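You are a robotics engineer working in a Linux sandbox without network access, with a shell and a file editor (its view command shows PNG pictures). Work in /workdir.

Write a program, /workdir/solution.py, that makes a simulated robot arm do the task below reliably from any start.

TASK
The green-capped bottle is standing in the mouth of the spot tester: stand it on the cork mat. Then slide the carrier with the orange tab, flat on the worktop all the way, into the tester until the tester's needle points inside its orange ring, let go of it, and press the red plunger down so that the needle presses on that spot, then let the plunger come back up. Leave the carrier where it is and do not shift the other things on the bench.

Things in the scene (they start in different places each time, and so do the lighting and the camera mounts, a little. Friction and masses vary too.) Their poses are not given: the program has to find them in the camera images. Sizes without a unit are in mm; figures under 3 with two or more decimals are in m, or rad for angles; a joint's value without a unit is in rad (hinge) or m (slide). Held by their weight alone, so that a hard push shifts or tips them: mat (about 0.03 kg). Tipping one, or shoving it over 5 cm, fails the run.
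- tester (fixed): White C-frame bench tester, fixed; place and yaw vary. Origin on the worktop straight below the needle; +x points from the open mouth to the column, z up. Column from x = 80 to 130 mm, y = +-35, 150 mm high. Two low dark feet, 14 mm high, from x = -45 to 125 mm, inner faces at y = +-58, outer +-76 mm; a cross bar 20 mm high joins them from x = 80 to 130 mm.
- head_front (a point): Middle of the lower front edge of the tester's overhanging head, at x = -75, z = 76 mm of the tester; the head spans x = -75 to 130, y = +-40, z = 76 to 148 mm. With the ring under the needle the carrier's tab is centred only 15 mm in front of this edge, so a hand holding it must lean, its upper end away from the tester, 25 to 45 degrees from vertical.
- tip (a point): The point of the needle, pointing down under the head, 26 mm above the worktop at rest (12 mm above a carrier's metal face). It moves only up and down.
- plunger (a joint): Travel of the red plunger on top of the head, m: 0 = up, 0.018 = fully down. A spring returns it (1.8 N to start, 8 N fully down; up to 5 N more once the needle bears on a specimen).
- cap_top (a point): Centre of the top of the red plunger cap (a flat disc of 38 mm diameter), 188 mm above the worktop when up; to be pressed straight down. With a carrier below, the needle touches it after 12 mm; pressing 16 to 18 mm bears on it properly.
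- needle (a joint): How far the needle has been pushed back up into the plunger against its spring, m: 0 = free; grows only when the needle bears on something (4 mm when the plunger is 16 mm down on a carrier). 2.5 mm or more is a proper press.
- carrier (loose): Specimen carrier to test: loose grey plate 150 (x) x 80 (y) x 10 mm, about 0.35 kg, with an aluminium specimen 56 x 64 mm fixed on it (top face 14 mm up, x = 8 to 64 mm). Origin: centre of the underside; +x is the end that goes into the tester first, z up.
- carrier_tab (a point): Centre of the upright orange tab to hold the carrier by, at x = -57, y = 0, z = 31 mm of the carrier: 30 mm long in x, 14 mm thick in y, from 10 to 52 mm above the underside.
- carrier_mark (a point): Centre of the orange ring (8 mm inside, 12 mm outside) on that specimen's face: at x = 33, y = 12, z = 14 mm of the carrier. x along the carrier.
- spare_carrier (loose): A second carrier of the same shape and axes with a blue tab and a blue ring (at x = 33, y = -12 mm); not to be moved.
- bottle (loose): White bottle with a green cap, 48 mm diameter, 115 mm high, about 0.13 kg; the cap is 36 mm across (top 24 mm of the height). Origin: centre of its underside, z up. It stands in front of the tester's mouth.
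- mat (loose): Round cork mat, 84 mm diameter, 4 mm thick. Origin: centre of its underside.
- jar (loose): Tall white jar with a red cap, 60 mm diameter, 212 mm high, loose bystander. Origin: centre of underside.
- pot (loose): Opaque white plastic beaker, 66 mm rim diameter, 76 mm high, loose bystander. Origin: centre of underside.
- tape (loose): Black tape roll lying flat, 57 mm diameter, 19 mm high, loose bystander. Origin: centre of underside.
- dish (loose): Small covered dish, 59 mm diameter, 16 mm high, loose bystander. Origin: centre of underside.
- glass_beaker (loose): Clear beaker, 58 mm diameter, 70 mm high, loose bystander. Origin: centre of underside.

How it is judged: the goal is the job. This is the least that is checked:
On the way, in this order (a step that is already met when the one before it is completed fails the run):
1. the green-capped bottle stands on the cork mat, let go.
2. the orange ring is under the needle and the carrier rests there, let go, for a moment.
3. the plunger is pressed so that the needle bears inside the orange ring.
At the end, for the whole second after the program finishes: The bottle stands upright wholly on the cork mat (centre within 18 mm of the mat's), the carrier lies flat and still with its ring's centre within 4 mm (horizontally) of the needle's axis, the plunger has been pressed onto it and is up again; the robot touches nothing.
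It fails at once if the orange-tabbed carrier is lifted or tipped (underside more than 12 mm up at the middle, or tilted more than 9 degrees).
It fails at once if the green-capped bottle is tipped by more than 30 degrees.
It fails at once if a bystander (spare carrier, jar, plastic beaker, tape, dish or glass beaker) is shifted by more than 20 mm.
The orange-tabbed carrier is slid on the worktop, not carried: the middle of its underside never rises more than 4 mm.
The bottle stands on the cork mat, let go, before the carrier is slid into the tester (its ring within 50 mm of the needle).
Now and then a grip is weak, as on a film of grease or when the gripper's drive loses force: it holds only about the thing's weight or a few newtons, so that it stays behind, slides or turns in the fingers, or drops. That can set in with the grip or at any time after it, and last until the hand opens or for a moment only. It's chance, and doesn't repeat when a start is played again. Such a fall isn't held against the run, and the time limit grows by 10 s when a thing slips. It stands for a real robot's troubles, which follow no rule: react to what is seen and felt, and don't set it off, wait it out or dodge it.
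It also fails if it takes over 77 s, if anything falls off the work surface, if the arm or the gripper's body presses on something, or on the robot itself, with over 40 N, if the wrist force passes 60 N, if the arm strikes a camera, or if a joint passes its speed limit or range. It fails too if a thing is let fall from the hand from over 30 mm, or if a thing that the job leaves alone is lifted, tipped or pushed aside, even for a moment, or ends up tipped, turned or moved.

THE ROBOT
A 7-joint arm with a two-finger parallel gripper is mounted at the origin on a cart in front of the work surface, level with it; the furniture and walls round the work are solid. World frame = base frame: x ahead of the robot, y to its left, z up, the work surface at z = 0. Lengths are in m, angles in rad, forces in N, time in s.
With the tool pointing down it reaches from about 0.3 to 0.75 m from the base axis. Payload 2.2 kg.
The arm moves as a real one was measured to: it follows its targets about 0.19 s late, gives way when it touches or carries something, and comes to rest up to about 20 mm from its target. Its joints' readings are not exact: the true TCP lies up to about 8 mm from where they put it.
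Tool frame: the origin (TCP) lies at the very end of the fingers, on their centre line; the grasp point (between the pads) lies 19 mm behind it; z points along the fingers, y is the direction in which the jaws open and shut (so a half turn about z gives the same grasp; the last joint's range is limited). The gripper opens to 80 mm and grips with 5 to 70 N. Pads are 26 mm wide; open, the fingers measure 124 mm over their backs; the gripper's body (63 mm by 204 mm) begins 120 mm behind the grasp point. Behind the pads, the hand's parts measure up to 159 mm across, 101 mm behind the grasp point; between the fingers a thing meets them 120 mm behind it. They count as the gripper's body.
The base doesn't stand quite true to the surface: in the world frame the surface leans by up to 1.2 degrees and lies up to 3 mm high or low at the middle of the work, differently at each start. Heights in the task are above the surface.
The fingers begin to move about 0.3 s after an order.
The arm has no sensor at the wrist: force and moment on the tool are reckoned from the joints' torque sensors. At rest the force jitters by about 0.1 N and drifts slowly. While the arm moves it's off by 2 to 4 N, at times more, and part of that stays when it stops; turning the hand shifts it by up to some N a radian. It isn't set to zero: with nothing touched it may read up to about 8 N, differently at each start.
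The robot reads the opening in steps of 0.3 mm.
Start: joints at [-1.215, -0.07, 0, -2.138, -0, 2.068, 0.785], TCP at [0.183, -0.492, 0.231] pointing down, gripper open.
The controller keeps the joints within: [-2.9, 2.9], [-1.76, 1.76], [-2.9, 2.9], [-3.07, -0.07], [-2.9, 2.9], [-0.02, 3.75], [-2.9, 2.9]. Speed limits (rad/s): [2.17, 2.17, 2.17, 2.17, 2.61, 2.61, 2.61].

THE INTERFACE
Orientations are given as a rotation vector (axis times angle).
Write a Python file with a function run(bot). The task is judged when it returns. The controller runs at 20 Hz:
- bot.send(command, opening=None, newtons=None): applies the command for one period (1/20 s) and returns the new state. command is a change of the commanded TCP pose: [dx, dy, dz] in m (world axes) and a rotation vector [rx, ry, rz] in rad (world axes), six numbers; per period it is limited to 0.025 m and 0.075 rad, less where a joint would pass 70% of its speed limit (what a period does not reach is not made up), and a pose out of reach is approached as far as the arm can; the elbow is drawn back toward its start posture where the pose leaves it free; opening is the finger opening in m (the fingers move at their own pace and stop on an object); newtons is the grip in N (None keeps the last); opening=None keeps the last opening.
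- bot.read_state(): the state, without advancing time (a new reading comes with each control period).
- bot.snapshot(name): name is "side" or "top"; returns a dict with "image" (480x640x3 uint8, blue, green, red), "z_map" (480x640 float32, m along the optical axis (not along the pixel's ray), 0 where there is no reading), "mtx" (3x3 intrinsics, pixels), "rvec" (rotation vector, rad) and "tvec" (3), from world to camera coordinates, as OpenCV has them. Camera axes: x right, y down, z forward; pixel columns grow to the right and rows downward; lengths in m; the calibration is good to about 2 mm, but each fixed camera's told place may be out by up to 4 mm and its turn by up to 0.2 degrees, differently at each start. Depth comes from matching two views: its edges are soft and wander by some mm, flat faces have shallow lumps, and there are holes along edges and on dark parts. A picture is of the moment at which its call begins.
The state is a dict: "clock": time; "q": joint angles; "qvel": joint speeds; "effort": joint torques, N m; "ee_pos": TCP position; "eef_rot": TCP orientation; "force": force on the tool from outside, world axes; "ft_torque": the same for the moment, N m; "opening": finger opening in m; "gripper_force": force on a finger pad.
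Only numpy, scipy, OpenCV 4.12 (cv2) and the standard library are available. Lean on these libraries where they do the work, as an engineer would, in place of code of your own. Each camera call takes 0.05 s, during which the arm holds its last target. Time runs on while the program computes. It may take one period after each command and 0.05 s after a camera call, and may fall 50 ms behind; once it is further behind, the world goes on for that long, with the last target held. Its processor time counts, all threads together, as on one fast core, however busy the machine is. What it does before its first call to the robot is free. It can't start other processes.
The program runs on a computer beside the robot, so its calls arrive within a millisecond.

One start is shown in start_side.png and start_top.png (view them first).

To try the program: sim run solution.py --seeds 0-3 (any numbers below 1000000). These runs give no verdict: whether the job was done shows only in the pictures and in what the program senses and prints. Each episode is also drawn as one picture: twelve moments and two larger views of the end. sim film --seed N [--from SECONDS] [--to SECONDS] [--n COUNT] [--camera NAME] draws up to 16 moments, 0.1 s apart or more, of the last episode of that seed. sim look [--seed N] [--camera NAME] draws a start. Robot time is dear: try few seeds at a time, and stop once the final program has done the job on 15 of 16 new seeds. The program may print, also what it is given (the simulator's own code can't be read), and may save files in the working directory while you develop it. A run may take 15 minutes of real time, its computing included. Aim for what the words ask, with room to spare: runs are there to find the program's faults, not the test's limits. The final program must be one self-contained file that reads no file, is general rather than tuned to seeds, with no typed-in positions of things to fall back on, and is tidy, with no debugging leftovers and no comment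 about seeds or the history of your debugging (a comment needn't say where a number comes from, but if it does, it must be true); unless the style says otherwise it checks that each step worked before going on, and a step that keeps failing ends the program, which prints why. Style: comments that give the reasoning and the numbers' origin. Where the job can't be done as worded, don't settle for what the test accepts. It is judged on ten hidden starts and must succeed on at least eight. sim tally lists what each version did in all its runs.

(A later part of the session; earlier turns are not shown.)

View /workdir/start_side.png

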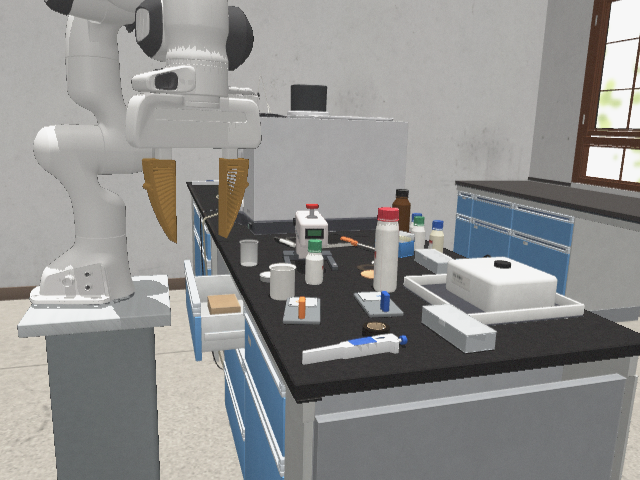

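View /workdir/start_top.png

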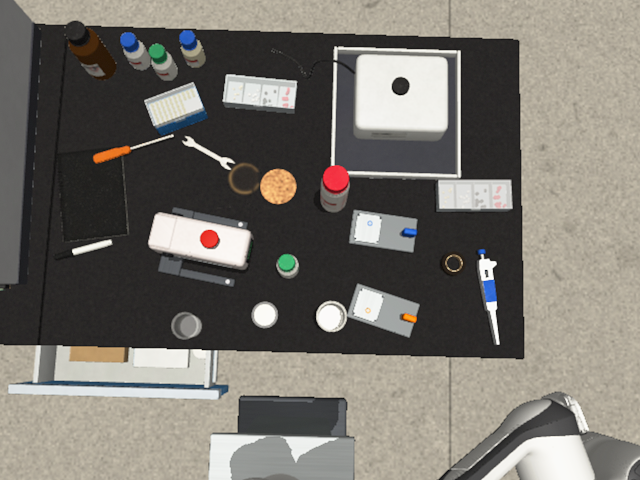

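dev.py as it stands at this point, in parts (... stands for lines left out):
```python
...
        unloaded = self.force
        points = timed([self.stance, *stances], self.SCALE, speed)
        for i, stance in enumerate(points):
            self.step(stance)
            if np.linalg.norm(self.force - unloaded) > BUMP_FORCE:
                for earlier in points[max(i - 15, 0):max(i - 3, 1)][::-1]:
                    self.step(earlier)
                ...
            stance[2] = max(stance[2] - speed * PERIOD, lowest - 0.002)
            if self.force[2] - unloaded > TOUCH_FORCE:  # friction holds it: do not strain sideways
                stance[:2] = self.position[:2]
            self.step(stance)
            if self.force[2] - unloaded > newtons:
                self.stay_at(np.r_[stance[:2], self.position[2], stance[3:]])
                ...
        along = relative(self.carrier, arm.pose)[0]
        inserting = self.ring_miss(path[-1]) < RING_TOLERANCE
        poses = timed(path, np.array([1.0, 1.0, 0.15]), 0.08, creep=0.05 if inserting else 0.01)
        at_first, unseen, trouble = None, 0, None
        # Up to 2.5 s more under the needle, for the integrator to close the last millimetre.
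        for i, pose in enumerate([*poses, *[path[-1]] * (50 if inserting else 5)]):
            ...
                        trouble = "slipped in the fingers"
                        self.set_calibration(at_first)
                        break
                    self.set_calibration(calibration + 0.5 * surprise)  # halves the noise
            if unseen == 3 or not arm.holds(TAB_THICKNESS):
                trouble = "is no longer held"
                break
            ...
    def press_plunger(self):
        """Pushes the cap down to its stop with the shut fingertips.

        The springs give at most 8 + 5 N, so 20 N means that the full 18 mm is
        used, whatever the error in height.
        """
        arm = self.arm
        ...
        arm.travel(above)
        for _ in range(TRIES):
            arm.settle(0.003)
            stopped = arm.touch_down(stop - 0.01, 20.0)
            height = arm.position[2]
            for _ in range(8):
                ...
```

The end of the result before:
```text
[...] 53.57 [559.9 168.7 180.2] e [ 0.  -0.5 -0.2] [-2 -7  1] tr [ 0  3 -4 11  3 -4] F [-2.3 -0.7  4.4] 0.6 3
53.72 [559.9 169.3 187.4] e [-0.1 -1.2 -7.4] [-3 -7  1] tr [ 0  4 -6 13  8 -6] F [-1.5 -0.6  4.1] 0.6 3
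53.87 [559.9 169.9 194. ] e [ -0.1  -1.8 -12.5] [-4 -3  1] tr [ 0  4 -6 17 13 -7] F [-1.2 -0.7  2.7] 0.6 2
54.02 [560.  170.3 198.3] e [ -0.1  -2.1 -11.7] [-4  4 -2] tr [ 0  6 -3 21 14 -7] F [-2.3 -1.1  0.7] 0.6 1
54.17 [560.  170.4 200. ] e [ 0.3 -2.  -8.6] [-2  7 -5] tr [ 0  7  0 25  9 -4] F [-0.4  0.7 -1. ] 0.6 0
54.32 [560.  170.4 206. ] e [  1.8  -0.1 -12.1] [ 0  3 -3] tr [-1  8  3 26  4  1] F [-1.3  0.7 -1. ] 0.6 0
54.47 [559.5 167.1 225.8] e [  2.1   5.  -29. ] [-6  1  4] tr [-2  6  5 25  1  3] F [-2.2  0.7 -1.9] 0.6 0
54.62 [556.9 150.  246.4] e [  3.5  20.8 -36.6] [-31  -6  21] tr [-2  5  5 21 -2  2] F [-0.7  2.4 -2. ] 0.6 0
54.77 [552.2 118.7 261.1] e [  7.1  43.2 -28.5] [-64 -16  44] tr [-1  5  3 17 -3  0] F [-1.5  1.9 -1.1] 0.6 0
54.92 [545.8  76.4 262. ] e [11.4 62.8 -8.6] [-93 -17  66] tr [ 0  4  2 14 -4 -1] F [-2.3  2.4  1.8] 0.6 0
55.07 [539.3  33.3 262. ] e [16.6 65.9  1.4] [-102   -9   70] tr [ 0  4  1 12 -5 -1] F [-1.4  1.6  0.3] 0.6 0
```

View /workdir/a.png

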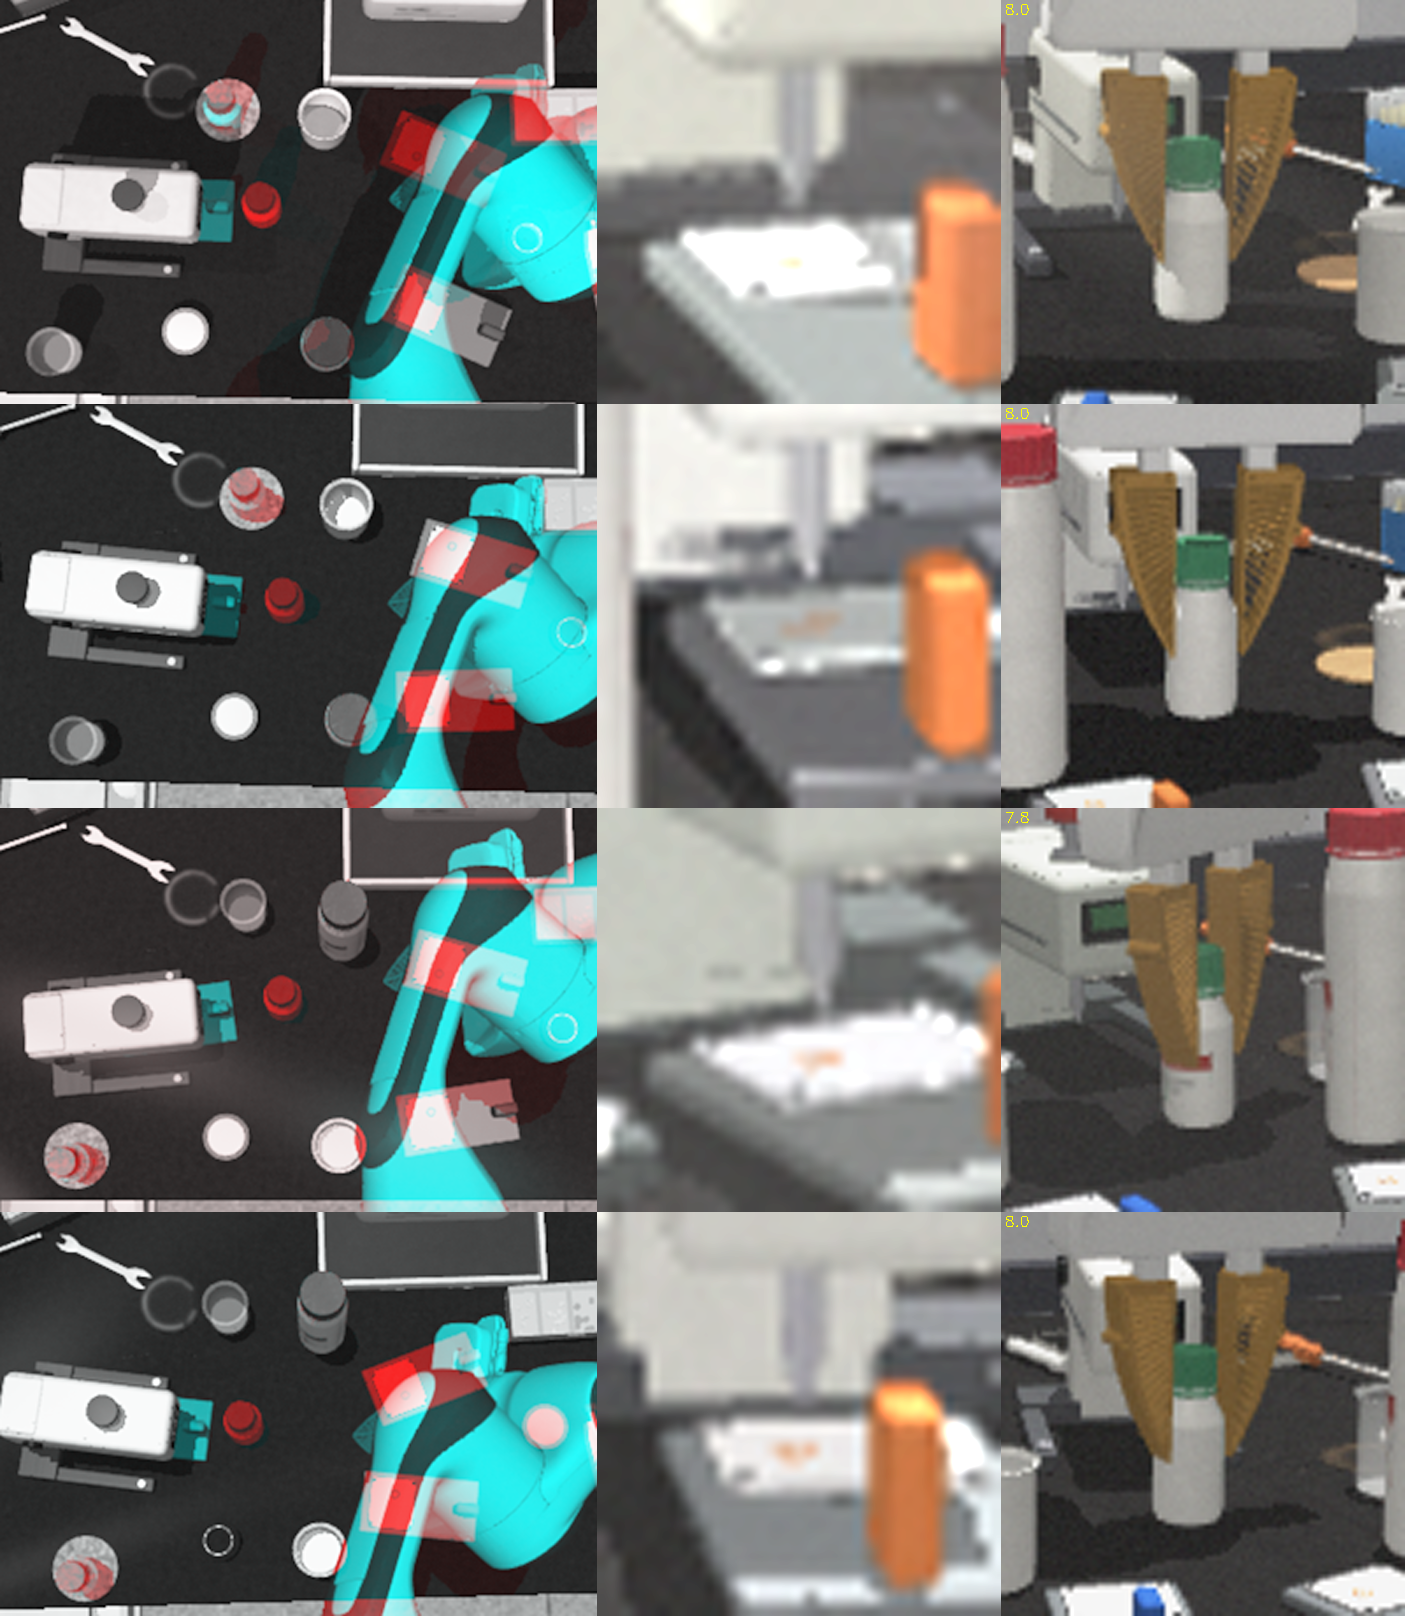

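```bash
cd /workdir; python3 - <<'E'
from ed import F
f=F('dev.py')
f.rep("""                    self.set_calibration(calibration + 0.5 * surprise)  # halves the noise
""","""                    # The tab has some 15 mrad of play while it is being turned, which is
                    # gone at rest; so the yaw is averaged over the whole slide.
                    looks += 1
                    self.set_calibration(calibration + surprise * [0.5, 0.5, 1 / looks])
""")
f.rep("at_first, unseen, trouble = None, 0, None","at_first, trouble, looks, unseen = None, None, 0, 0")
f.rep("""            self.step(stance)
            if self.force[2] - unloaded > newtons:""","""            before = self.force[2]
            self.step(stance)
            if min(before, self.force[2]) - unloaded > newtons:  # one reading may be a spike""")
f.rep("stop - 0.01, 20.0)","stop - 0.014, 22.0)")
f.rep("""so 20 N means that the full 18 mm is
        used, whatever the error in height.""","""and the reading may be 4 N off, so
        22 N means that the full 18 mm is used, whatever the error in height.""")
f.save()
E
grep -v DBG dev.py > solution.py; python3 -c "import solution"; awk 'length>100' solution.py; sed -n '1,60p;255,1200p' solution.py | head -c 29500
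```

```bash
cd /workdir; sed -n '/^# =* job/,$p' solution.py
```

```text
        node, last = (np.linalg.norm((nodes - end) * scale, axis=1).argmin() for end in (start, goal))
            return np.array([self.carrier, goals[abs(goals[:, 2] - self.carrier[2]).argmin()]]), lean
"""Spot tester: bottle onto the mat, carrier under the needle, plunger pressed.

The top camera's depth is too lumpy for a 4 mm goal, so it only gives the
worktop's plane and rough obstacle heights.  Things are located in the colour
picture, at the heights that the task lists.  Needle and carrier are measured
with the same camera, a few centimetres apart, so its mounting error cancels.

Everything is in metres and radians, in the "bench frame": the base frame
tilted and raised so that the worktop is exactly z = 0.  A "pose" is
(x, y, yaw) on the worktop.
"""
import itertools
from collections import deque

import cv2
import numpy as np
from scipy import ndimage, optimize, sparse
from scipy.sparse.csgraph import dijkstra
from scipy.spatial.transform import Rotation

# ---- Sizes from the task description; boxes are (x range, y range, z range).
HEAD = ((-0.075, 0.130), (-0.040, 0.040), (0.076, 0.148))
COLUMN = ((0.080, 0.130), (-0.035, 0.035), (0.0, 0.150))
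CROSS_BAR = ((0.080, 0.130), (-0.076, 0.076), (0.0, 0.020))
FEET = (((-0.045, 0.080), (0.058, 0.076), (0.0, 0.014)),  # as far as the cross bar
        ((-0.045, 0.080), (-0.076, -0.058), (0.0, 0.014)))
PLUNGER = ((-0.019, 0.019), (-0.019, 0.019), (0.148, 0.188))
PLUNGER_TOP, PLUNGER_DIAMETER, PLUNGER_TRAVEL = 0.188, 0.038, 0.018
PLATE = ((-0.075, 0.075), (-0.040, 0.040), (0.0, 0.010))
SPECIMEN = ((0.008, 0.064), (-0.032, 0.032), (0.010, 0.014))
TAB = ((-0.072, -0.042), (-0.007, 0.007), (0.010, 0.052))
PLATE_TOP, TAB_X, TAB_THICKNESS, TAB_TOP = 0.010, -0.057, 0.014, 0.052
RING, RING_RADIUS = np.array([0.033, 0.012, 0.014]), 0.004
BOTTLE_DIAMETER, BOTTLE_TOP, CAP_DIAMETER, CAP_MIDDLE = 0.048, 0.115, 0.036, 0.103
MAT_DIAMETER, MAT_TOP = 0.084, 0.004
JAR_DIAMETER, JAR_TOP = 0.060, 0.212
BEAKER_TOP = 0.076
FULLY_OPEN, PAD_HALF_WIDTH, GRASP_DEPTH = 0.080, 0.013, 0.019
PERIOD, TIME_LIMIT = 0.05, 77.0

# ---- Colours as (hue from, hue to, least saturation, least value), OpenCV HSV:
# read off the camera pictures and widened to allow for the lighting.
RED = (170, 6, 130, 70)
GREEN = (60, 85, 80, 50)
GREENISH = (52, 88, 35, 35)
ORANGE = (8, 20, 160, 70)
CORK = (10, 27, 80, 70)
FINGER = (14, 25, 125, 55)

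UP = np.array([0.0, 0.0, 1.0])


class Failure(Exception):
    """A step did not work, and trying it again did not help."""


# ================================================================== geometry

def wrap(angle):
    return (angle + np.pi) % (2 * np.pi) - np.pi
            seen &= view.sample(view.hsv[..., 1], points, order=0) < 90
        return seen

    def best(self, view, poses, use=slice(None)):
        """The pose with the clearest edges, and its score."""
        scores = self.contrast(view, poses)[:, use].sum(1)
        return poses[scores.argmax()], scores.max()

    def refine(self, view, pose, use):
        """Sub-pixel fit from a pose good to 3 mm; also tells which points agree with it."""
        # +-4 mm is half the distance from the plate's edge to the specimen's.
        steps = np.arange(-0.004, 0.0041, 0.0005)
        middles = (steps[1:] + steps[:-1]) / 2
        across = (self.points[:, None] + steps[:, None] * self.normals[:, None]).reshape(-1, 3)
        jacobian = np.c_[self.normals[:, :2], np.cross(self.points, self.normals)[:, 2]]
        for tolerance in (0.004, 0.003, 0.002, 0.0015):
            profile = view.sample(view.grey, place(pose, across)).reshape(-1, len(steps))
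            fall = -np.diff(profile, axis=1)
            peak = np.maximum(fall - 0.4 * fall.max(1, keepdims=True), 1e-9)
            offset = peak @ middles / peak.sum(1)
            sharp = use & (fall.max(1) > 0.02 * profile.mean(1))
            weight = sharp * np.maximum(1 - (offset / tolerance) ** 2, 0.0) ** 2  # Tukey
            weighted = jacobian.T * weight
            # The damping leaves alone any direction that no visible edge pins down.
            damping = np.diag([0.3, 0.3, 0.001])
            pose = compose(pose, np.linalg.solve(weighted @ jacobian + damping, weighted @ offset))
        return pose, weight > 0.3


TESTER_EDGES = EdgeModel(HEAD, CROSS_BAR, *FEET)
CARRIER_EDGES = EdgeModel(PLATE, SPECIMEN)


def behind_head(view, tester, points):
    """Which points the tester's head hides, with 2.5 pixels to spare for blur."""
    hull = cv2.convexHull(view.project(place(tester, grid(*HEAD)))[0].astype(np.float32))
    return np.array([cv2.pointPolygonTest(hull, tuple(pixel), True) > -2.5
                     for pixel in view.project(points)[0]])


def find_tester(view):
    """The red cap marks the needle's axis; the long feet give the yaw."""
    caps = find_caps(view, RED, PLUNGER_DIAMETER, PLUNGER_TOP, PLUNGER_TOP - 0.005)
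    if not caps:
        raise Failure("the tester's red plunger is not to be seen")
    turns = np.radians(np.arange(-180.0, 180.0))
    rough, _ = max((TESTER_EDGES.best(view, grid([x], [y], turns)) for x, y in caps),
                   key=lambda fit: fit[1])
    use = ~behind_head(view, rough, place(rough, TESTER_EDGES.points))
    pose, agree = TESTER_EDGES.refine(view, rough, use)
    if agree.sum() < 25:
        return rough  # glare has washed out the dark feet; the cap alone is good to about 1 mm
    # Cap and feet are independent measures of the place: take their mean.
    return np.r_[(pose[:2] + rough[:2]) / 2, pose[2]]


def track_carrier(view, tester, guess, reach=0.024):
    """The carrier's pose within `reach` lengthwise of a guess, or None if too little shows."""
    model = CARRIER_EDGES

    def showing(pose):
        return model.visible(view, pose) & ~behind_head(view, tester, place(pose, model.points))

    # Search lengthwise, then sideways and turned about the tab, then lengthwise again.
    lengthwise = grid(np.arange(-reach, reach + 0.001, 0.0015), [0.0], [0.0])
    sideways = grid([0.0], np.arange(-0.006, 0.0061, 0.0015), np.arange(-0.08, 0.081, 0.02))
    sideways[:, 1] -= TAB_X * sideways[:, 2]
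    pose = guess
    for shifts in (lengthwise, sideways, lengthwise):
        shifts = shifts[np.argsort(abs(shifts).sum(1))]  # a tie goes to the smallest shift
        poses = place(pose, shifts) + pose[2] * UP
        pose, _ = model.best(view, poses, showing(pose))
    pose, agree = model.refine(view, pose, showing(pose))
    ends = model.normals[:, 0] != 0
    # Four points on the ends fix it lengthwise, six on the sides fix the rest.
    return pose if (agree & ends).sum() >= 4 and (agree & ~ends).sum() >= 6 else None


def find_carrier(view, tester):
    """The orange patch of a tab's size that has a carrier's outline round it, or None."""
    fits = []
    for pixels in blobs(view.mask(ORANGE), 35):
        low = (view.cloud(pixels)[:, 2] > TAB_TOP + 0.02).sum() < len(pixels) / 2
        if low and view.diameter(pixels, TAB_TOP) < 0.040:
            x, y, _ = view.at_height(pixels.mean(0), 0.036)  # top and side: a bit above its middle
            about_tab = grid([x], [y], tester[2] + np.radians(np.arange(-180.0, 180.0, 2.0)))
            poses = np.c_[place(about_tab, [-TAB_X, 0.0, 0.0])[:, 0, :2], about_tab[:, 2]]
            if np.hypot(x - tester[0], y - tester[1]) < 0.17:
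                # Its nose is between the feet: only the yaws that fit there are possible.
                poses = poses[abs(poses[:, 2] - tester[2]) < 0.2]
            fits.append(CARRIER_EDGES.best(view, poses))
    for guess, _ in sorted(fits, key=lambda fit: -fit[1]):
        pose = track_carrier(view, tester, guess, reach=0.009)
        if pose is not None:
            return pose
    return None


def find_fingertips(view, expected, yaw):
    """Where the shut, leaning fingers' foremost corner really is, or None.

    From above they make an arrowhead: its point gives the place along the
    heading, and its symmetry the place across.
    """
    nearby = np.zeros(view.grey.shape, np.uint8)
    cv2.circle(nearby, np.rint(view.project(expected)[0]).astype(int).tolist(), 25, 255, -1)
    patches = blobs(view.mask(FINGER) & nearby, 60)
    if not patches:
        return None
    local = place([0.0, 0.0, -yaw], view.at_height(np.vstack(patches), expected[2]) - expected)
    ahead = local[:, 0].max() + 0.001  # the outline lies half a pixel beyond the last centre
    across = local[local[:, 0] > ahead - 0.012, 1].mean()
    return expected + place([0.0, 0.0, yaw], [ahead, across, 0.0])[0]


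class CapWatch:
    """Tells from side views whether the held bottle has sunk between the fingers.

    Its 1.3 N of weight is lost in the force reading's error, so it cannot be felt.
    """

    def __init__(self):
        self.colour, self.heights = None, []
        self.usual = CAP_MIDDLE - BOTTLE_GRIP_Z  # the cap's height above the TCP

    @staticmethod
    def near_axis(view, mask, tcp, lowest, highest):
        """The mask's pixels over the TCP within these heights above it, and their heights."""
        depth = view.project(tcp + highest * UP)[1]
        pixels = pixels_of((mask > 0) & (view.depth < depth + 0.3))
        x, y, z = (view.eye + view.rays(pixels) * depth - tcp).T
        keep = (np.hypot(x, y) < 0.04) & (lowest < z) & (z < highest)
        return pixels[keep], z[keep]

    def has_sunk(self, view, tcp):
        if self.colour is None:
            # Haze and tint vary, and the tester's display is only 4 steps of hue
            # yellower than the cap, so the cap's colour is learnt at first sight.
            pixels, z = self.near_axis(view, view.mask(GREENISH), tcp,
                                       self.usual - 0.025, self.usual + 0.015)
            if len(z) < 15:
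                return False
            hue, saturation, _ = np.median(view.hsv[pixels[:, 1], pixels[:, 0]], axis=0)
            self.colour = (int(hue) - 2, GREENISH[1], int(0.65 * saturation), GREENISH[3])
            self.usual = z.mean()
        # Upright runs of three pixels keep a sliver of the cap, and drop stray ones of the display.
        mask = cv2.morphologyEx(view.mask(self.colour), cv2.MORPH_OPEN, np.ones((3, 1), np.uint8))
        _, z = self.near_axis(view, mask, tcp, CAP_MIDDLE - 0.03 - tcp[2], self.usual + 0.018)
        if len(z) >= 15:
            self.heights.append(z.mean())
        # A sound grip reads steady to 3 mm: ask for twice that, twice running.
        return len(self.heights) > 2 and max(self.heights[-2:]) < self.heights[0] - 0.006


# ================================================================== planning

class Obstacles:
    """Horizontal distance to the nearest thing, in layers of height above the worktop."""

    CELL, LAYER, LAYERS = 0.003, 0.012, 21
    CORNER, SHAPE = np.array([0.15, -0.65]), (250, 400)  # covers the arm's reach ahead
    HEADROOM = 0.008  # the stated error of the TCP

    def __init__(self, view, tester, gone, added=()):
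        """`gone` and `added` are point sets that span things to leave out and to put in."""
        # The tester and the jar are passed closely, so they go in with their exact shapes.
        exact = [place(tester, grid(*box)) for box in (HEAD, COLUMN, CROSS_BAR, PLUNGER, *FEET)]
        exact += [cylinder(xy, JAR_DIAMETER, JAR_TOP)
                  for xy in find_caps(view, RED, JAR_DIAMETER, JAR_TOP, JAR_TOP - 0.012)]
        self.height = self.height_map(view, gone + exact)
        self.distance = np.empty((self.LAYERS,) + self.SHAPE, np.float32)
        for layer in range(self.LAYERS):
            floor = layer * self.LAYER
            solid = (self.height > floor).astype(np.uint8)
            for points in (*exact, *added):
                bottom, top = points[:, 2].min(), points[:, 2].max()
                if bottom - self.LAYER - 2 * self.HEADROOM < floor < top:
                    fill_hull(solid, self.cells(points)[:, ::-1])
            outside, inside = (cv2.distanceTransform(m, cv2.DIST_L2, cv2.DIST_MASK_PRECISE)
                               for m in (1 - solid, solid))
            self.distance[layer] = np.minimum(outside - np.maximum(inside - 1, 0), 100) * self.CELL

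    def cells(self, points):
        return (points[..., :2] - self.CORNER) / self.CELL

    def height_map(self, view, known):
        """Heights of all that is raised or is not worktop-black, bar the `known` things."""
        skip = np.zeros(view.grey.shape, np.uint8)
        for points in known:
            fill_hull(skip, view.project(points)[0])
        gap = cv2.distanceTransform(1 - skip, cv2.DIST_L2, 3)
        # Depth edges smear over some 6 pixels, colour edges over 2.
        raised = view.cloud(pixels_of(gap > 6))
        raised = raised[(raised[:, 2] > 0.009) & (raised[:, 2] < JAR_TOP + 0.01)]
        # Depth reads thin walls too low, so heights are rounded up to the listed
        # things: the tape and the dish (under 20 mm), or else the beakers.
        raised[:, 2] = np.where(raised[:, 2] < 0.028, 0.02, np.maximum(raised[:, 2], BEAKER_TOP))
        level = view.at_height(pixels_of(np.ones(skip.shape)), PLATE_TOP)
        below = view.depth.ravel() - view.project(level)[1]
        past_edge = below > 0.04
        # Glare lightens the worktop too, but it is wider than a carrier (45 pixels)
        # or faint, and depth puts it well below a carrier's top.
        stands_out = cv2.morphologyEx(view.grey, cv2.MORPH_TOPHAT, np.ones((45, 45))) > 45
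        light = ((gap > 2) & stands_out & (view.hsv[..., 1] < 60)).ravel() & (below < 0.007)
        # A 3 cm kerb stands in for the bench's edge, so that nothing is carried over it.
        points = np.vstack([raised, level[light], level[past_edge] + 0.02 * UP])
        cells = np.rint(self.cells(points)).astype(int)
        inside = ((cells >= 0) & (cells < self.SHAPE)).all(1)
        height = np.zeros(self.SHAPE)
        np.maximum.at(height, tuple(cells[inside].T), points[inside, 2])
        # Specks of under 1 cm2 are depth noise.
        labels, _ = ndimage.label(height > 0, np.ones((3, 3)))
        return height * (np.bincount(labels.ravel())[labels] > 11)

    def distances(self, poses, body, order=1):
        """Clearance of each of a body's points (M, 3) at each pose (N, 3)."""
        layer = np.clip((body[:, 2] - self.HEADROOM) // self.LAYER, 0, self.LAYERS - 1)
        cells = self.cells(place(poses, body))
        where = np.broadcast_arrays(layer, cells[..., 0], cells[..., 1])
        return ndimage.map_coordinates(self.distance, where, float, order, mode="nearest")

    def danger(self, poses, body, order=1):
        """A cost that is 1 at 25 mm of room and grows e-fold with every 7 mm less.

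        The room is a soft minimum over the body.  The hand's upper parts are
        allowed 8 mm less than they have, as the camera does not follow them.
        """
        room = self.distances(poses, body, order) - 0.008 * (body[:, 2] > 0.1)
        return np.exp((0.025 - room) / 0.0035).sum(-1) ** 0.5

    def roomiest(self, poses, body, yaw):
        """The pose with the most room; where there is plenty, the one turned least from `yaw`."""
        return poses[np.argmin(self.danger(poses, body) + 2 * (poses[:, 2] - yaw) ** 2)]

    def plan(self, body, start, goal, yaws):
        """A roomy path of poses from start to goal, and its least clearance.

        Dijkstra on a coarse lattice picks the way round things; the path is
        then relaxed like an elastic band.
        """
        ends = np.array([start[:2], goal[:2]])
        axes = [np.arange(low - 0.08, high + 0.08, 0.01)
                for low, high in zip(ends.min(0), ends.max(0))] + [yaws]
        nodes = grid(*axes)
        scale = np.array([1.0, 1.0, 0.1])  # a turn moves the body's ends by 0.1 m a radian
        cost = 1 + self.danger(nodes, body, order=0)
        index = np.arange(len(nodes)).reshape([len(axis) for axis in axes])
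        padded = np.pad(index, 1, constant_values=-1)
        around = np.lib.stride_tricks.sliding_window_view(padded, (3, 3, 3)).reshape(-1, 27)
        tails, slots = np.nonzero(around > index.reshape(-1, 1))
        heads = around[tails, slots]
        lengths = np.linalg.norm((nodes[heads] - nodes[tails]) * scale, axis=1)
        graph = sparse.csr_matrix((lengths * (cost[heads] + cost[tails]), (tails, heads)),
                                  shape=(len(nodes),) * 2)
        node, last = (np.linalg.norm((nodes - end) * scale, axis=1).argmin() for end in (start, goal))
        _, onward = dijkstra(graph, directed=False, indices=last, return_predecessors=True)
        route = [start]
        while node != last and onward[node] != last:
            node = onward[node]
            route.append(nodes[node])
        band = resample(np.array(route + [goal]) * scale, 40)
        spacing = max(np.linalg.norm(band[1] - band[0]), 0.001)

        def energy(inner):
            band[1:-1] = inner.reshape(-1, 3) * spacing
            stretch, bend = np.diff(band, 1, 0) / spacing, np.diff(band, 2, 0) / spacing
            nudges = np.vstack([np.zeros(3), np.eye(3), -np.eye(3)])[:, None] * 0.001
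            danger = self.danger((band + nudges) / scale, body)
            slope = (danger[1:4] - danger[4:]).T * spacing / 0.002
            slope -= 2 * np.diff(np.pad(stretch, ((1, 1), (0, 0))), 1, 0)
            slope += 40 * np.diff(np.pad(bend, ((2, 2), (0, 0))), 2, 0)
            total = danger[0].sum() + (stretch ** 2).sum() + 20 * (bend ** 2).sum()
            return total, slope[1:-1].ravel()

        relaxed = optimize.minimize(energy, band[1:-1].ravel() / spacing, jac=True,
                                    method="L-BFGS-B", options={"maxfun": 80})
        band[1:-1] = relaxed.x.reshape(-1, 3) * spacing
        path = resample(band, 80) / scale
        return path, self.distances(path, body).min()


def fill_hull(image, corners):
    cv2.fillConvexPoly(image, cv2.convexHull(np.rint(corners * 16).astype(np.int32)), 1, shift=4)


def resample(points, count):
    """`count` evenly spaced points along a polyline."""
    run = np.r_[0.0, np.cumsum(np.linalg.norm(np.diff(points, axis=0), axis=1))]
    return np.column_stack([np.interp(np.linspace(0, run[-1], count), run, c) for c in points.T])


def cylinder(xy, diameter, top, bottom=0.0):
    """Points on both rims of an upright cylinder."""
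    angle, z = grid(np.linspace(0, 2 * np.pi, 16, endpoint=False), [bottom, top]).T
    return np.c_[xy[0] + diameter / 2 * np.cos(angle), xy[1] + diameter / 2 * np.sin(angle), z]


def hand_points(tcp, lean, opening):
    """Points on the outside of the hand at heading 0, as far up as anything stands."""
    # Cross-sections as (distance behind the TCP, half thickness, half width).  The
    # widths of fingers and body are from the task, the rest from depth pictures.
    jaw = opening / 2
    sections = [(0.0, 0.013, jaw + 0.004), (0.04, 0.013, jaw + 0.022), (0.08, 0.013, jaw + 0.033),
                (0.12, 0.015, jaw + 0.040), (0.139, 0.0315, 0.102), (0.17, 0.0315, 0.102),
                (0.205, 0.0315, 0.102), (0.22, 0.030, 0.088), (0.235, 0.012, 0.093),
                (0.21, 0.045, 0.030)]
    points = np.vstack([outline(((-x, x), (-y, y), (-back, -back)), 0.03)[0]
                        for back, x, y in sections])
    points = hand_rotation(0.0, lean).apply(np.unique(points, axis=0)) + tcp
    return points[points[:, 2] < JAR_TOP + 0.02]


# ======================================================================= arm

class Arm:
    """Steers the hand through "stances": (x, y, z, yaw, lean) of the TCP in the bench frame.

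    Joint friction leaves the arm some 6 mm and 20 mrad short of its target.
    An integrator takes that out.  It compares the arm with the stance asked
    for 0.2 s earlier, so that the plain lag does not wind it up.
    """

    SCALE = np.array([1.0, 1.0, 1.0, 0.3, 0.35])  # metres of path that a radian counts for

    def __init__(self, bot, bench):
        self.bot, self.bench = bot, bench
        self.offset = np.zeros(3)  # TCP as seen and felt, less TCP by the joints' readings
        self.trim, self.neutral = np.zeros(6), np.zeros(6)
        self.opening, self.newtons = FULLY_OPEN, 20.0
        self.sense(bot.read_state())
        self.sent = (self.position, self.rotation)
        self.stay_at(stance_at(self.pose, self.position[2]))

    def sense(self, state):
        tilt, origin = self.bench
        self.state = state
        self.position = tilt.inv().apply(state["ee_pos"] - origin) + self.offset
        self.rotation = tilt.inv() * Rotation.from_rotvec(state["eef_rot"])
        jaws = self.rotation.as_matrix()[:, 1]
        self.pose = np.r_[self.position[:2], np.arctan2(-jaws[0], jaws[1]) % (2 * np.pi)]
        self.force = np.array(state["force"])

    def recalibrate(self, shift):
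        """Moves the belief about the TCP by `shift`, without moving the arm."""
        self.offset = self.offset + shift
        self.stay_at(self.stance + np.r_[shift, 0.0, 0.0])
        self.sense(self.state)

    def stay_at(self, stance):
        """Takes a stance that the arm is already in as its target."""
        self.stance = stance
        self.history = deque([stance] * 5, maxlen=5)

    def holds(self, width):
        """Whether the fingers press on something this wide with at least half the force ordered."""
        return (-0.007 < self.state["opening"] - width < 0.003  # the pads give by 2 to 3 mm
                and self.state["gripper_force"] > self.newtons / 2)

    def error(self, stance):
        turn = hand_rotation(*stance[3:]) * self.rotation.inv()
        return np.r_[stance[:3] - self.position, turn.as_rotvec()]

    def step(self, stance=None, bearing=None):
        """One control period.

        With `bearing`, the height gives by up to 2.5 mm either way to keep the
        upward force reading at that value.
        """
        # The three oldest stances were sent 0.2 to 0.1 s before the last reading.
        error = self.error(np.average(self.history, 0, [0.6, 0.3, 0.1, 0.0, 0.0]))
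        if bearing is not None:  # the arm gives about 1 mm a newton; half that gain is calm
            error[2] += np.clip((self.force[2] - bearing) * 0.0005 - error[2], -0.0025, 0.0025)
        unit = np.repeat([0.001, 0.004], 3)
        error = np.clip(error, -8 * unit, 8 * unit)
        # Gains of 3/s, and 7/s for small errors to get through the dead band;
        # a bare integrator behind 0.19 s of lag would oscillate from about 8/s.
        rate = 3.0 * error + 4.0 * np.clip(error, -unit, unit)
        # In a fast move the error is mostly inertia, and summing it makes the arm
        # overshoot: from 0.14 m/s on, the trim returns to neutral instead.
        speed = np.linalg.norm((self.history[-1] - self.history[0]) * self.SCALE) / (4 * PERIOD)
        if speed > 0.14:
            rate = 3.0 * (self.neutral - self.trim)
        self.trim = np.clip(self.trim + rate * PERIOD, -25 * unit, 25 * unit)
        # Friction pulls either way in turn, so the trim's mean over 20 s is the arm's mere sag.
        self.neutral += (self.trim - self.neutral) * PERIOD / 20.0
        if stance is not None:
            self.stance = np.array(stance, float)
        self.send(self.trim + 0.5 * error)  # the proportional part damps the integrator

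    def send(self, trim):
        self.history.append(self.stance)
        position = self.stance[:3] - self.offset + trim[:3]
        rotation = Rotation.from_rotvec(trim[3:]) * hand_rotation(*self.stance[3:])
        change = [position - self.sent[0], (rotation * self.sent[1].inv()).as_rotvec()]
        self.sent = (position, rotation)
        self.sense(self.bot.send(self.bench[0].apply(change).ravel(), self.opening, self.newtons))

    def look(self, camera="top", count=1):
        """The arm's last reading is of the same moment as the first picture."""
        self.history.extend([self.stance] * count)
        return View([self.bot.snapshot(camera) for _ in range(count)], self.bench)

    def settle(self, tolerance=0.0015, seconds=1.2):
        calm = 0
        for _ in range(round(seconds / PERIOD)):
            self.step()
            error = self.error(self.stance)
            close = max(np.linalg.norm(error[:3]), 0.15 * np.linalg.norm(error[3:])) < tolerance
            calm = calm + 1 if close else 0
            if calm == 2:
                return

    def move(self, *stances, speed):
        """Runs through the stances; backs away if it meets anything."""
        unloaded = self.force
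        points = timed([self.stance, *stances], self.SCALE, speed)
        for i, stance in enumerate(points):
            self.step(stance)
            if np.linalg.norm(self.force - unloaded) > BUMP_FORCE:
                for earlier in points[max(i - 15, 0):max(i - 3, 1)][::-1]:
                    self.step(earlier)
                raise Failure("the hand ran into something")

    def travel(self, stance):
        """Straight up, across above everything on the bench, and straight down to the stance."""
        corners = np.array([self.stance, stance])
        corners[:, 2] = TRAVEL_HEIGHT
        for corner in corners:  # the controller drops what it cannot reach; upright reaches further
            while corner[4] > 0.0 and not within_reach(corner):
                corner[4] -= 0.02
        self.move(*corners, stance, speed=0.36)

    def touch_down(self, lowest, newtons, speed=0.02):
        """Sinks until pushed back with `newtons`; False if it reaches `lowest` first."""
        unloaded = self.force[2]
        for _ in range(round(((self.stance[2] - lowest) / speed + 1.0) / PERIOD)):
            stance = self.stance.copy()
            stance[2] = max(stance[2] - speed * PERIOD, lowest - 0.002)
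            if self.force[2] - unloaded > TOUCH_FORCE:  # friction holds it: do not strain sideways
                stance[:2] = self.position[:2]
            before = self.force[2]
            self.step(stance)
            if min(before, self.force[2]) - unloaded > newtons:  # one reading may be a spike
                self.stay_at(np.r_[stance[:2], self.position[2], stance[3:]])
                return True
            if self.position[2] < lowest:
                break
        return False

    def set_fingers(self, opening, newtons=20.0):
        """Moves the fingers until they stop, with the arm at ease.

        Trim stored up against friction would make the hand jump as it lets go
        and knock the thing; at neutral trim the joints' friction holds it still.
        """
        self.opening, self.newtons = opening, newtons
        readings = []
        # They start 0.3 s late and are read in steps of 0.3 mm.
        while len(readings) < 9 or (np.ptp(readings[-3:]) > 0.0004 and len(readings) < 40):
            self.trim = (self.trim + self.neutral) / 2
            self.send(self.trim)
            readings.append(self.state["opening"])

    def let_go(self, opening):
        for _ in range(4):  # the arm eases before the fingers do
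            self.trim = (self.trim + self.neutral) / 2
            self.send(self.trim)
        self.set_fingers(opening, self.newtons)


def timed(path, scale, speed, creep=1e-6):
    """One point per period along a polyline, slowing down over the last `creep` metres.

    A moving average over 0.45 s rounds the corners and gives the start and
    the stop a steady acceleration.
    """
    path = resample(np.array(path) * scale, 400)
    run = np.r_[0.0, np.cumsum(np.linalg.norm(np.diff(path, axis=0), axis=1))]
    done = [0.0] * 4
    while done[-1] < run[-1]:
        done.append(done[-1] + speed * PERIOD * np.clip((run[-1] - done[-1]) / creep, 0.12, 1.0))
    points = np.column_stack([np.interp(done + [run[-1]] * 4, run, c) for c in path.T])
    return ndimage.uniform_filter1d(points, 9, axis=0, mode="nearest") / scale


def within_reach(stance):
    """Whether the arm can take this stance with its elbow still bent.

    The link sizes are those of a Franka Panda, which this arm resembles: the
    wrist's centre lies 0.317 m behind the TCP and 0.088 m aside, and at most
    0.719 m from the shoulder, which is 0.333 m up.
    """
    axis = hand_rotation(*stance[3:]).apply(UP)
    span = stance[:3] - 0.317 * axis - 0.333 * UP
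    return np.hypot(span @ axis, np.linalg.norm(np.cross(span, axis)) - 0.088) < 0.675


def stance_at(pose, z, lean=0.0):
    return np.array([pose[0], pose[1], z, pose[2], lean])


# ======================================================================= job

TRIES = 4
TRAVEL_HEIGHT = JAR_TOP + 0.05
BUMP_FORCE = 20.0  # well above the reading's error in motion, half of the 40 N allowed
TOUCH_FORCE = 4.0  # in slow motion the reading wanders by up to 2 N

# The pads hold the bottle's body just above its middle: its weight has no lever to
# turn it with, and if it slides down it is still upright between the fingers.
BOTTLE_GRIP_Z = 0.045
MAT_TOLERANCE = 0.014  # at 18 mm the bottle would reach the rim; the mat is found to 2 mm

# At the low end of the 25 to 45 degrees that the head calls for: more lean would
# swing the hand back toward the jar and put the wrist out of reach sooner.
LEAN = np.radians(26.0)
TAB_OPENING = 0.042  # 14 mm to spare on each side of the tab
FINGER_GAP = 0.004  # between the fingertips and the plate, while they hold the tab
RING_TOLERANCE = 0.0025  # of the ring's 4 mm inner radius; the rest is for measuring error
# Between these distances of the ring from the needle, the tester's head and
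# the forearm close over the held carrier as the top camera sees it.
IN_SIGHT, OUT_OF_SIGHT = 0.15, 0.06


def plate_contact_z(lean):
    """Height of the TCP when the leaning fingers' lower corners rest on the carrier's plate."""
    return PLAT
```

```text
# ======================================================================= job

TRIES = 4
TRAVEL_HEIGHT = JAR_TOP + 0.05
BUMP_FORCE = 20.0  # well above the reading's error in motion, half of the 40 N allowed
TOUCH_FORCE = 4.0  # in slow motion the reading wanders by up to 2 N

# The pads hold the bottle's body just above its middle: its weight has no lever to
# turn it with, and if it slides down it is still upright between the fingers.
BOTTLE_GRIP_Z = 0.045
MAT_TOLERANCE = 0.014  # at 18 mm the bottle would reach the rim; the mat is found to 2 mm

# At the low end of the 25 to 45 degrees that the head calls for: more lean would
# swing the hand back toward the jar and put the wrist out of reach sooner.
LEAN = np.radians(26.0)
TAB_OPENING = 0.042  # 14 mm to spare on each side of the tab
FINGER_GAP = 0.004  # between the fingertips and the plate, while they hold the tab
RING_TOLERANCE = 0.0025  # of the ring's 4 mm inner radius; the rest is for measuring error
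# Between these distances of the ring from the needle, the tester's head and
# the forearm close over the held carrier as the top camera sees it.
IN_SIGHT, OUT_OF_SIGHT = 0.15, 0.06


def plate_contact_z(lean):
    """Height of the TCP when the leaning fingers' lower corners rest on the carrier's plate."""
    return PLATE_TOP + PAD_HALF_WIDTH * np.sin(lean)


def tab_hold(lean):
    """The hand's pose in the carrier's frame that puts the grasp point in the tab's middle."""
    return np.array([TAB_X + GRASP_DEPTH * np.sin(lean), 0.0, 0.0])


def is_slip(drift):
    """With a sound grip, camera and joints drift apart by up to 5 mm and 15 mrad over a slide."""
    return np.linalg.norm(drift[:2]) > 0.009 or abs(drift[2]) > 0.06


def drawn_back(stance):
    """40 mm back along the fingers; at LEAN that takes their tips 13 mm clear of the head."""
    return stance - np.r_[hand_rotation(*stance[3:]).apply(0.04 * UP), 0.0, 0.0]


def can_hold(carrier, lean):
    return within_reach(stance_at(compose(carrier, tab_hold(lean)), plate_contact_z(lean), lean))


class Job:
    def __init__(self, bot):
        # The arm starts beside the bench, so this first view shows all of it.
        shots = [bot.snapshot("top") for _ in range(5)]
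        bench = find_bench(shots)
        view = View(shots, bench)
        self.tester = find_tester(view)
        self.carrier = find_carrier(view, self.tester)
        if self.carrier is None:
            raise Failure("the carrier with the orange tab is not to be seen")
        self.mat = find_mat(view)
        self.bottle = find_bottle(view, compose(self.tester, [HEAD[0][0] - 0.05, 0.0, 0.0])[:2])
        bottle = cylinder(self.bottle, BOTTLE_DIAMETER, BOTTLE_TOP)
        mat = cylinder(self.mat, MAT_DIAMETER, MAT_TOP)
        carrier = [place(self.carrier, grid(*box)) for box in (PLATE, TAB)]
        self.bottle_map = Obstacles(view, self.tester, [bottle, mat])
        bottle_on_mat = cylinder(self.mat, BOTTLE_DIAMETER + 2 * MAT_TOLERANCE, BOTTLE_TOP)
        self.carrier_map = Obstacles(view, self.tester, [bottle, *carrier], [mat, bottle_on_mat])
        # Shut fingers always square the tab up alike.  This is the yaw that the
        # joints then report, less the carrier's; it is measured during the slide.
        self.skew = 0.0
        self.arm = Arm(bot, bench)
        self.beside_bench = self.arm.stance
        # High up and leaning away, 30 cm out: the camera sees tester, mat and fingertips.
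        self.lookout = stance_at(compose(self.tester, [-0.30, 0.0, 0.0]), TRAVEL_HEIGHT, 0.5)

    def calibrate_hand(self):
        """Camera and joints may disagree by over 1 cm: measures that on the fingertips."""
        arm = self.arm
        arm.opening = 0.0
        self.arm.travel(self.lookout)
        for _ in range(TRIES):
            arm.settle(0.003)
            expected = arm.position + arm.rotation.apply([-PAD_HALF_WIDTH, 0.0, 0.0])
            seen = find_fingertips(arm.look(), expected, arm.pose[2])
            if seen is not None and np.linalg.norm(seen - expected) < 0.022:
                arm.recalibrate(seen - expected)
                return
        raise Failure("the fingertips are not seen where the joints put them")

    # ---------------------------------------------------------------- bottle

    def stand_bottle_on_mat(self):
        for _ in range(TRIES):
            self.carry_bottle()
            let_go_at = self.arm.position[:2]
            self.arm.travel(self.lookout)
            view = self.arm.look(count=2)
            self.bottle, self.mat = find_bottle(view, let_go_at), find_mat(view)
            miss = np.linalg.norm(self.bottle - self.mat)
            print(f"the bottle stands {miss * 1000:.0f} mm from the mat's centre")
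            if miss < MAT_TOLERANCE:
                return
        raise Failure("the bottle could not be stood on the mat")

    def plan_carry(self):
        """Carries low, so that a slip is no fall: 15 mm up, or 33 mm to cross tape or dish."""
        # The last joint ends at 59 degrees from the bearing; these headings keep 10 inside
        # that, and cover the half turn after which the grasps repeat.
        bearing = max(np.arctan2(y, x) for x, y in (self.bottle, self.mat))
        yaws = bearing + np.radians(np.arange(70.0, 250.0, 10.0))
        open_hand = hand_points(BOTTLE_GRIP_Z * UP, 0.0, FULLY_OPEN)
        # Turning the hand on the way would add the grip's error to the placing error.
        start = self.bottle_map.roomiest(grid(*self.bottle[:, None], yaws), open_hand, yaws[1])
        goal = self.bottle_map.roomiest(grid(*self.mat[:, None], yaws), open_hand, start[2])
        yaws = yaws[(yaws > min(start[2], goal[2]) - 0.55) & (yaws < max(start[2], goal[2]) + 0.55)]
        # Twice the error of the hand's place is enough, or what the ends have if that is less.
        enough = min(0.016, self.bottle_map.distances([start, goal], open_hand).min() - 0.002)
        for lift in (0.015, 0.033, BEAKER_TOP + 0.02):
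            body = np.vstack([hand_points((BOTTLE_GRIP_Z + lift) * UP, 0.0, BOTTLE_DIAMETER),
                              cylinder((0.0, 0.0), BOTTLE_DIAMETER, lift + BOTTLE_TOP, lift)])
            path, room = self.bottle_map.plan(body, start, goal, yaws)
            if room > max(enough, 0.0):
                return path, lift
        raise Failure("there is no clear way to the mat")

    def carry_bottle(self):
        """One try.  It ends with the bottle set down, on the mat unless it slipped."""
        arm = self.arm
        path, lift = self.plan_carry()
        arm.opening = FULLY_OPEN
        arm.travel(stance_at(path[0], BOTTLE_TOP + 0.03))
        arm.settle(0.004)
        arm.move(stance_at(path[0], BOTTLE_GRIP_Z), speed=0.13)
        arm.settle()
        arm.set_fingers(0.0, 30.0)
        if arm.holds(BOTTLE_DIAMETER):
            self.carry_along(path, BOTTLE_GRIP_Z + lift)
            # Starting to sink swings the hand some 3 mm aside, so it steadies just over the mat.
            if not arm.touch_down(BOTTLE_GRIP_Z + MAT_TOP + 0.007, TOUCH_FORCE, speed=0.03):
                arm.settle()
                arm.touch_down(BOTTLE_GRIP_Z - 0.008, TOUCH_FORCE)
        else:
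            print("the fingers have no hold on the bottle")
        arm.let_go(FULLY_OPEN)
        arm.move(np.r_[arm.stance[:2], BOTTLE_TOP + 0.02, arm.stance[3:]], speed=0.2)

    def carry_along(self, path, z):
        """Lifts and carries; stops at the nearest level spot if the bottle slips."""
        arm, watch = self.arm, CapWatch()
        stances = np.array([stance_at(pose, z) for pose in path])
        stances[:, :2] += arm.position[:2] - path[0, :2]  # as far off as it closed on the bottle
        lifting = timed([arm.stance, stances[0]], arm.SCALE, 0.06)
        pause = [stances[0]] * 5  # the arm's lag
        for i, stance in enumerate([*lifting, *pause, *timed(stances, arm.SCALE, 0.135, 0.02)]):
            sunk = i % 4 == 0 and watch.has_sunk(arm.look("side"), arm.position)
            if sunk or not arm.holds(BOTTLE_DIAMETER):
                print("the bottle slipped; setting it down to grip it again")
                self.go_to_level_spot(path, stances)
                break
            arm.step(stance)
        arm.settle(0.005)

    def go_to_level_spot(self, path, stances):
        """Along the path, on or back, to where there is only worktop or only mat below."""
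        arm = self.arm
        foot = cylinder((0.0, 0.0), BOTTLE_DIAMETER, 0.0)
        from_rim = abs(np.linalg.norm(path[:, :2] - self.mat, axis=1) - MAT_DIAMETER / 2)
        level = ((self.bottle_map.distances(path, foot).min(1) > 0.012)
                 & (from_rim > BOTTLE_DIAMETER / 2 + 0.008))
        level[0] = True  # it stood there
        here = np.linalg.norm(path[:, :2] - arm.position[:2], axis=1).argmin()
        spot = min(np.flatnonzero(level), key=lambda i: abs(i - here))
        arm.move(*stances[np.linspace(here, spot, abs(spot - here) + 1, dtype=int)], speed=0.08)

    # --------------------------------------------------------------- carrier

    def ring_miss(self, carrier):
        return np.linalg.norm(place(carrier, RING)[0, :2] - self.tester[:2])

    def put_ring_under_needle(self):
        arm = self.arm
        for _ in range(TRIES + 1):  # one go may be spent on pulling it within reach
            path, lean = self.plan_slide()
            gripped = self.grip_tab(lean)
            if not gripped:
                print("the fingers have no hold on the tab")
            arrived = gripped and self.slide_along(path)
            arm.let_go(TAB_OPENING)
            arm.move(drawn_back(arm.stance), speed=0.13)
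            # Letting go may nudge it, so the look that counts is taken with the hand off it.
            believed, self.carrier = self.carrier, self.look_for_carrier()
            print(f"the ring lies {self.ring_miss(self.carrier) * 1000:.1f} mm from the needle")
            # Another go takes 12 s and pressing 10 s; without that time, inside the ring must do.
            hurry = arm.state["clock"] > TIME_LIMIT - 22.0
            if self.ring_miss(self.carrier) < (RING_RADIUS - 0.0007 if hurry else RING_TOLERANCE):
                return
            surprise = relative(*(compose(c, tab_hold(lean)) for c in (believed, self.carrier)))
            if arrived and not is_slip(surprise):
                # Sideways the tab cannot slip, so that part is the joints' error: learn it.
                arm.recalibrate(place([0.0, 0.0, believed[2]], [0.0, surprise[1], 0.0])[0])
                self.skew -= surprise[2]
        raise Failure("the ring could not be brought under the needle")

    def look_for_carrier(self):
        """From where the hand is, if that shows enough; or else with the arm out of the way."""
        arm = self.arm
        if self.ring_miss(self.carrier) > IN_SIGHT:
            arm.settle(0.006)
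            seen = track_carrier(arm.look(), self.tester, self.carrier)
            if seen is not None:
                return seen
        for stance in (self.lookout, self.beside_bench):
            arm.travel(stance)
            seen = find_carrier(arm.look(count=3), self.tester)
            if seen is not None:
                return seen
        raise Failure("the carrier with the orange tab is no longer to be seen")

    def plan_slide(self):
        """The carrier's path and the hand's lean.

        A carrier too far away for the full lean is held more upright, and
        slid only until the full lean can reach it.
        """
        lean = next((a for a in np.linspace(LEAN, 0.0, 15) if can_hold(self.carrier, a)), None)
        if lean is None:
            raise Failure("the carrier is out of reach")
        tcp = tab_hold(lean) + (plate_contact_z(lean) + FINGER_GAP) * UP
        hand = hand_points(tcp, lean, TAB_OPENING)
        body = np.vstack([outline(PLATE, 0.012)[0], hand])
        # With the ring in place the plate is 6 mm from one foot, which leaves it
        # a few degrees to turn by.
        about_ring = self.tester + grid([0.0], [0.0], np.radians(np.arange(-3.0, 3.1)))
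        goals = np.c_[place(about_ring, -RING)[:, 0, :2], about_ring[:, 2]]
        yaws = self.tester[2] + np.radians(np.arange(-42.0, 43.0, 6.0))
        if self.ring_miss(self.carrier) < 0.012:  # a small correction goes straight there
            return np.array([self.carrier, goals[abs(goals[:, 2] - self.carrier[2]).argmin()]]), lean
        goal = self.carrier_map.roomiest(goals, body, self.tester[2])
        path, room = self.carrier_map.plan(body, self.carrier, goal, yaws)
        if self.carrier_map.distances(path, hand).min() < 0.012:
            # The wide hand is pinched by the jar.  Going in 12 mm too far, and then
            # back, may let it swing round in front of the jar with more room.
            too_deep = compose(goal, [0.012, 0.0, 0.0])
            detour = np.vstack([self.carrier_map.plan(body, self.carrier, too_deep, yaws)[0], goal])
            path = min(path, detour, key=lambda poses: self.carrier_map.danger(poses, body).max())
            room = self.carrier_map.distances(path, body).min()
        if room < 0.0:
            raise Failure("there is no clear way into the tester")
        if lean < LEAN:
            too_far = [i for i, pose in enumerate(path) if not can_hold(pose, LEAN)]
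            path = path[:too_far[-1] + 10]
        return path, lean

    def grip_tab(self, lean):
        """Feels for the plate, whose height the camera and joints give only to 1 cm, and grips."""
        arm = self.arm
        pose = compose(self.carrier, tab_hold(lean) + [0.0, 0.0, self.skew])
        contact = stance_at(pose, plate_contact_z(lean), lean)
        above = contact + [0.0, 0.0, 0.014, 0.0, 0.0]
        arm.opening = TAB_OPENING
        if arm.stance[2] < TRAVEL_HEIGHT / 2:  # still just over the tab from the last go
            arm.move(drawn_back(above), speed=0.12)
        else:
            arm.travel(drawn_back(above))
        arm.settle(0.004)
        arm.move(above, speed=0.08)
        arm.settle(0.002)
        if not arm.touch_down(contact[2] - 0.016, TOUCH_FORCE):
            return False
        arm.recalibrate((contact[2] - arm.position[2]) * UP)
        arm.step(contact + [0.0, 0.0, FINGER_GAP, 0.0, 0.0])
        arm.settle()
        arm.set_fingers(0.0, 40.0)
        return arm.holds(TAB_THICKNESS)

    def slide_along(self, path):
        """Slides the held carrier along the path; False if it slips or is blocked on the way.

        Four times a second the camera compares the carrier with where the
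        joints put it.  A small, slow drift is the joints' error and goes into
        the calibration, which then serves for the last stretch, out of sight.
        """
        arm = self.arm
        z, lean, unloaded = arm.position[2], arm.stance[4], arm.force
        along = relative(self.carrier, arm.pose)[0]
        inserting = self.ring_miss(path[-1]) < RING_TOLERANCE
        poses = timed(path, np.array([1.0, 1.0, 0.15]), 0.08, creep=0.05 if inserting else 0.01)
        at_first, trouble, looks, unseen = None, None, 0, 0
        # Up to 2.5 s more under the needle, for the integrator to close the last millimetre.
        for i, pose in enumerate([*poses, *[path[-1]] * (50 if inserting else 5)]):
            hold = np.array([along, 0.0, self.skew])
            self.carrier = compose(arm.pose, relative(hold, np.zeros(3)))
            if i % 4 == 0 and self.ring_miss(self.carrier) > OUT_OF_SIGHT:
                seen = track_carrier(arm.look(), self.tester, self.carrier)
                if seen is None:
                    unseen += inserting and self.ring_miss(self.carrier) > IN_SIGHT
                else:
                    self.carrier, unseen = seen, 0
                    calibration = np.r_[arm.offset[:2], -self.skew]
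                    surprise = compose(seen, hold) - arm.pose
                    if at_first is None:
                        at_first = calibration + surprise
                    if is_slip(calibration + surprise - at_first):
                        trouble = "slipped in the fingers"
                        self.set_calibration(at_first)
                        break
                    # The tab has some 15 mrad of play while it is being turned, which is
                    # gone at rest; so the yaw is averaged over the whole slide.
                    looks += 1
                    self.set_calibration(calibration + surprise * [0.5, 0.5, 1 / looks])
            if unseen == 3 or not arm.holds(TAB_THICKNESS):
                trouble = "is no longer held"
                break
            if np.linalg.norm(arm.force - unloaded) > BUMP_FORCE:
                trouble = "is blocked"
                break
            if i > len(poses) + 3 and self.ring_miss(self.carrier) < 0.0007:
                break
            # Bearing down with 3 N keeps it flat on the worktop.
            arm.step(stance_at(compose(pose, hold), z, lean), bearing=unloaded[2] + 3.0)
        arm.stay_at(stance_at(arm.pose, arm.position[2], lean))
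        if trouble:
            print(f"the carrier {trouble}")
        return trouble is None

    def set_calibration(self, calibration):
        self.arm.offset[:2], self.skew = calibration[:2], -calibration[2]
        self.arm.sense(self.arm.state)

    # --------------------------------------------------------------- plunger

    def press_plunger(self):
        """Pushes the cap down to its stop with the shut fingertips.

        The springs give at most 8 + 5 N, and the reading may be 4 N off, so
        22 N means that the full 18 mm is used, whatever the error in height.
        """
        arm = self.arm
        x, y, _ = self.tester
        # A heading square to the arm leaves the last joint well inside its range.
        above = stance_at([x, y, np.arctan2(y, x) + np.pi / 2], PLUNGER_TOP + 0.012)
        stop = PLUNGER_TOP - PLUNGER_TRAVEL
        arm.opening = 0.0
        arm.travel(above)
        for _ in range(TRIES):
            arm.settle(0.003)
            stopped = arm.touch_down(stop - 0.014, 22.0)
            height = arm.position[2]
            for _ in range(8):
                arm.step()
            arm.trim = arm.neutral.copy()
            for stance in timed([arm.stance, above], arm.SCALE, 0.05):
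                arm.step(stance)
            if stopped and abs(height - stop) < 0.007:
                return
        raise Failure("the plunger did not go down to its stop")

    def check_result(self):
        self.arm.travel(self.lookout)
        view = self.arm.look(count=3)
        # Taken against the head's top right beside it, so that the depth's lumps cancel.
        cap, head = (np.median(view.cloud(np.rint(view.project(ring)[0]).astype(int))[:, 2])
                     for ring in (cylinder(self.tester, 0.012, PLUNGER_TOP, PLUNGER_TOP),
                                  cylinder(compose(self.tester, [0.055, 0.0, 0.0]), 0.012,
                                           HEAD[2][1], HEAD[2][1])))
        if cap - head < PLUNGER_TOP - HEAD[2][1] - 0.6 * PLUNGER_TRAVEL:
            raise Failure("the plunger has not come back up")
        carrier = find_carrier(view, self.tester)
        if carrier is None or self.ring_miss(carrier) > RING_RADIUS:
            raise Failure("the ring is no longer seen to be under the needle")
        print(f"done: pressed {self.ring_miss(carrier) * 1000:.1f} mm from the ring's centre")


def run(bot):
    try:
        job = Job(bot)
        job.calibrate_hand()
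        job.stand_bottle_on_mat()
        job.put_ring_under_needle()
        job.press_plunger()
        job.check_result()
    except Failure as failure:
        print(f"stopped: {failure}")
```

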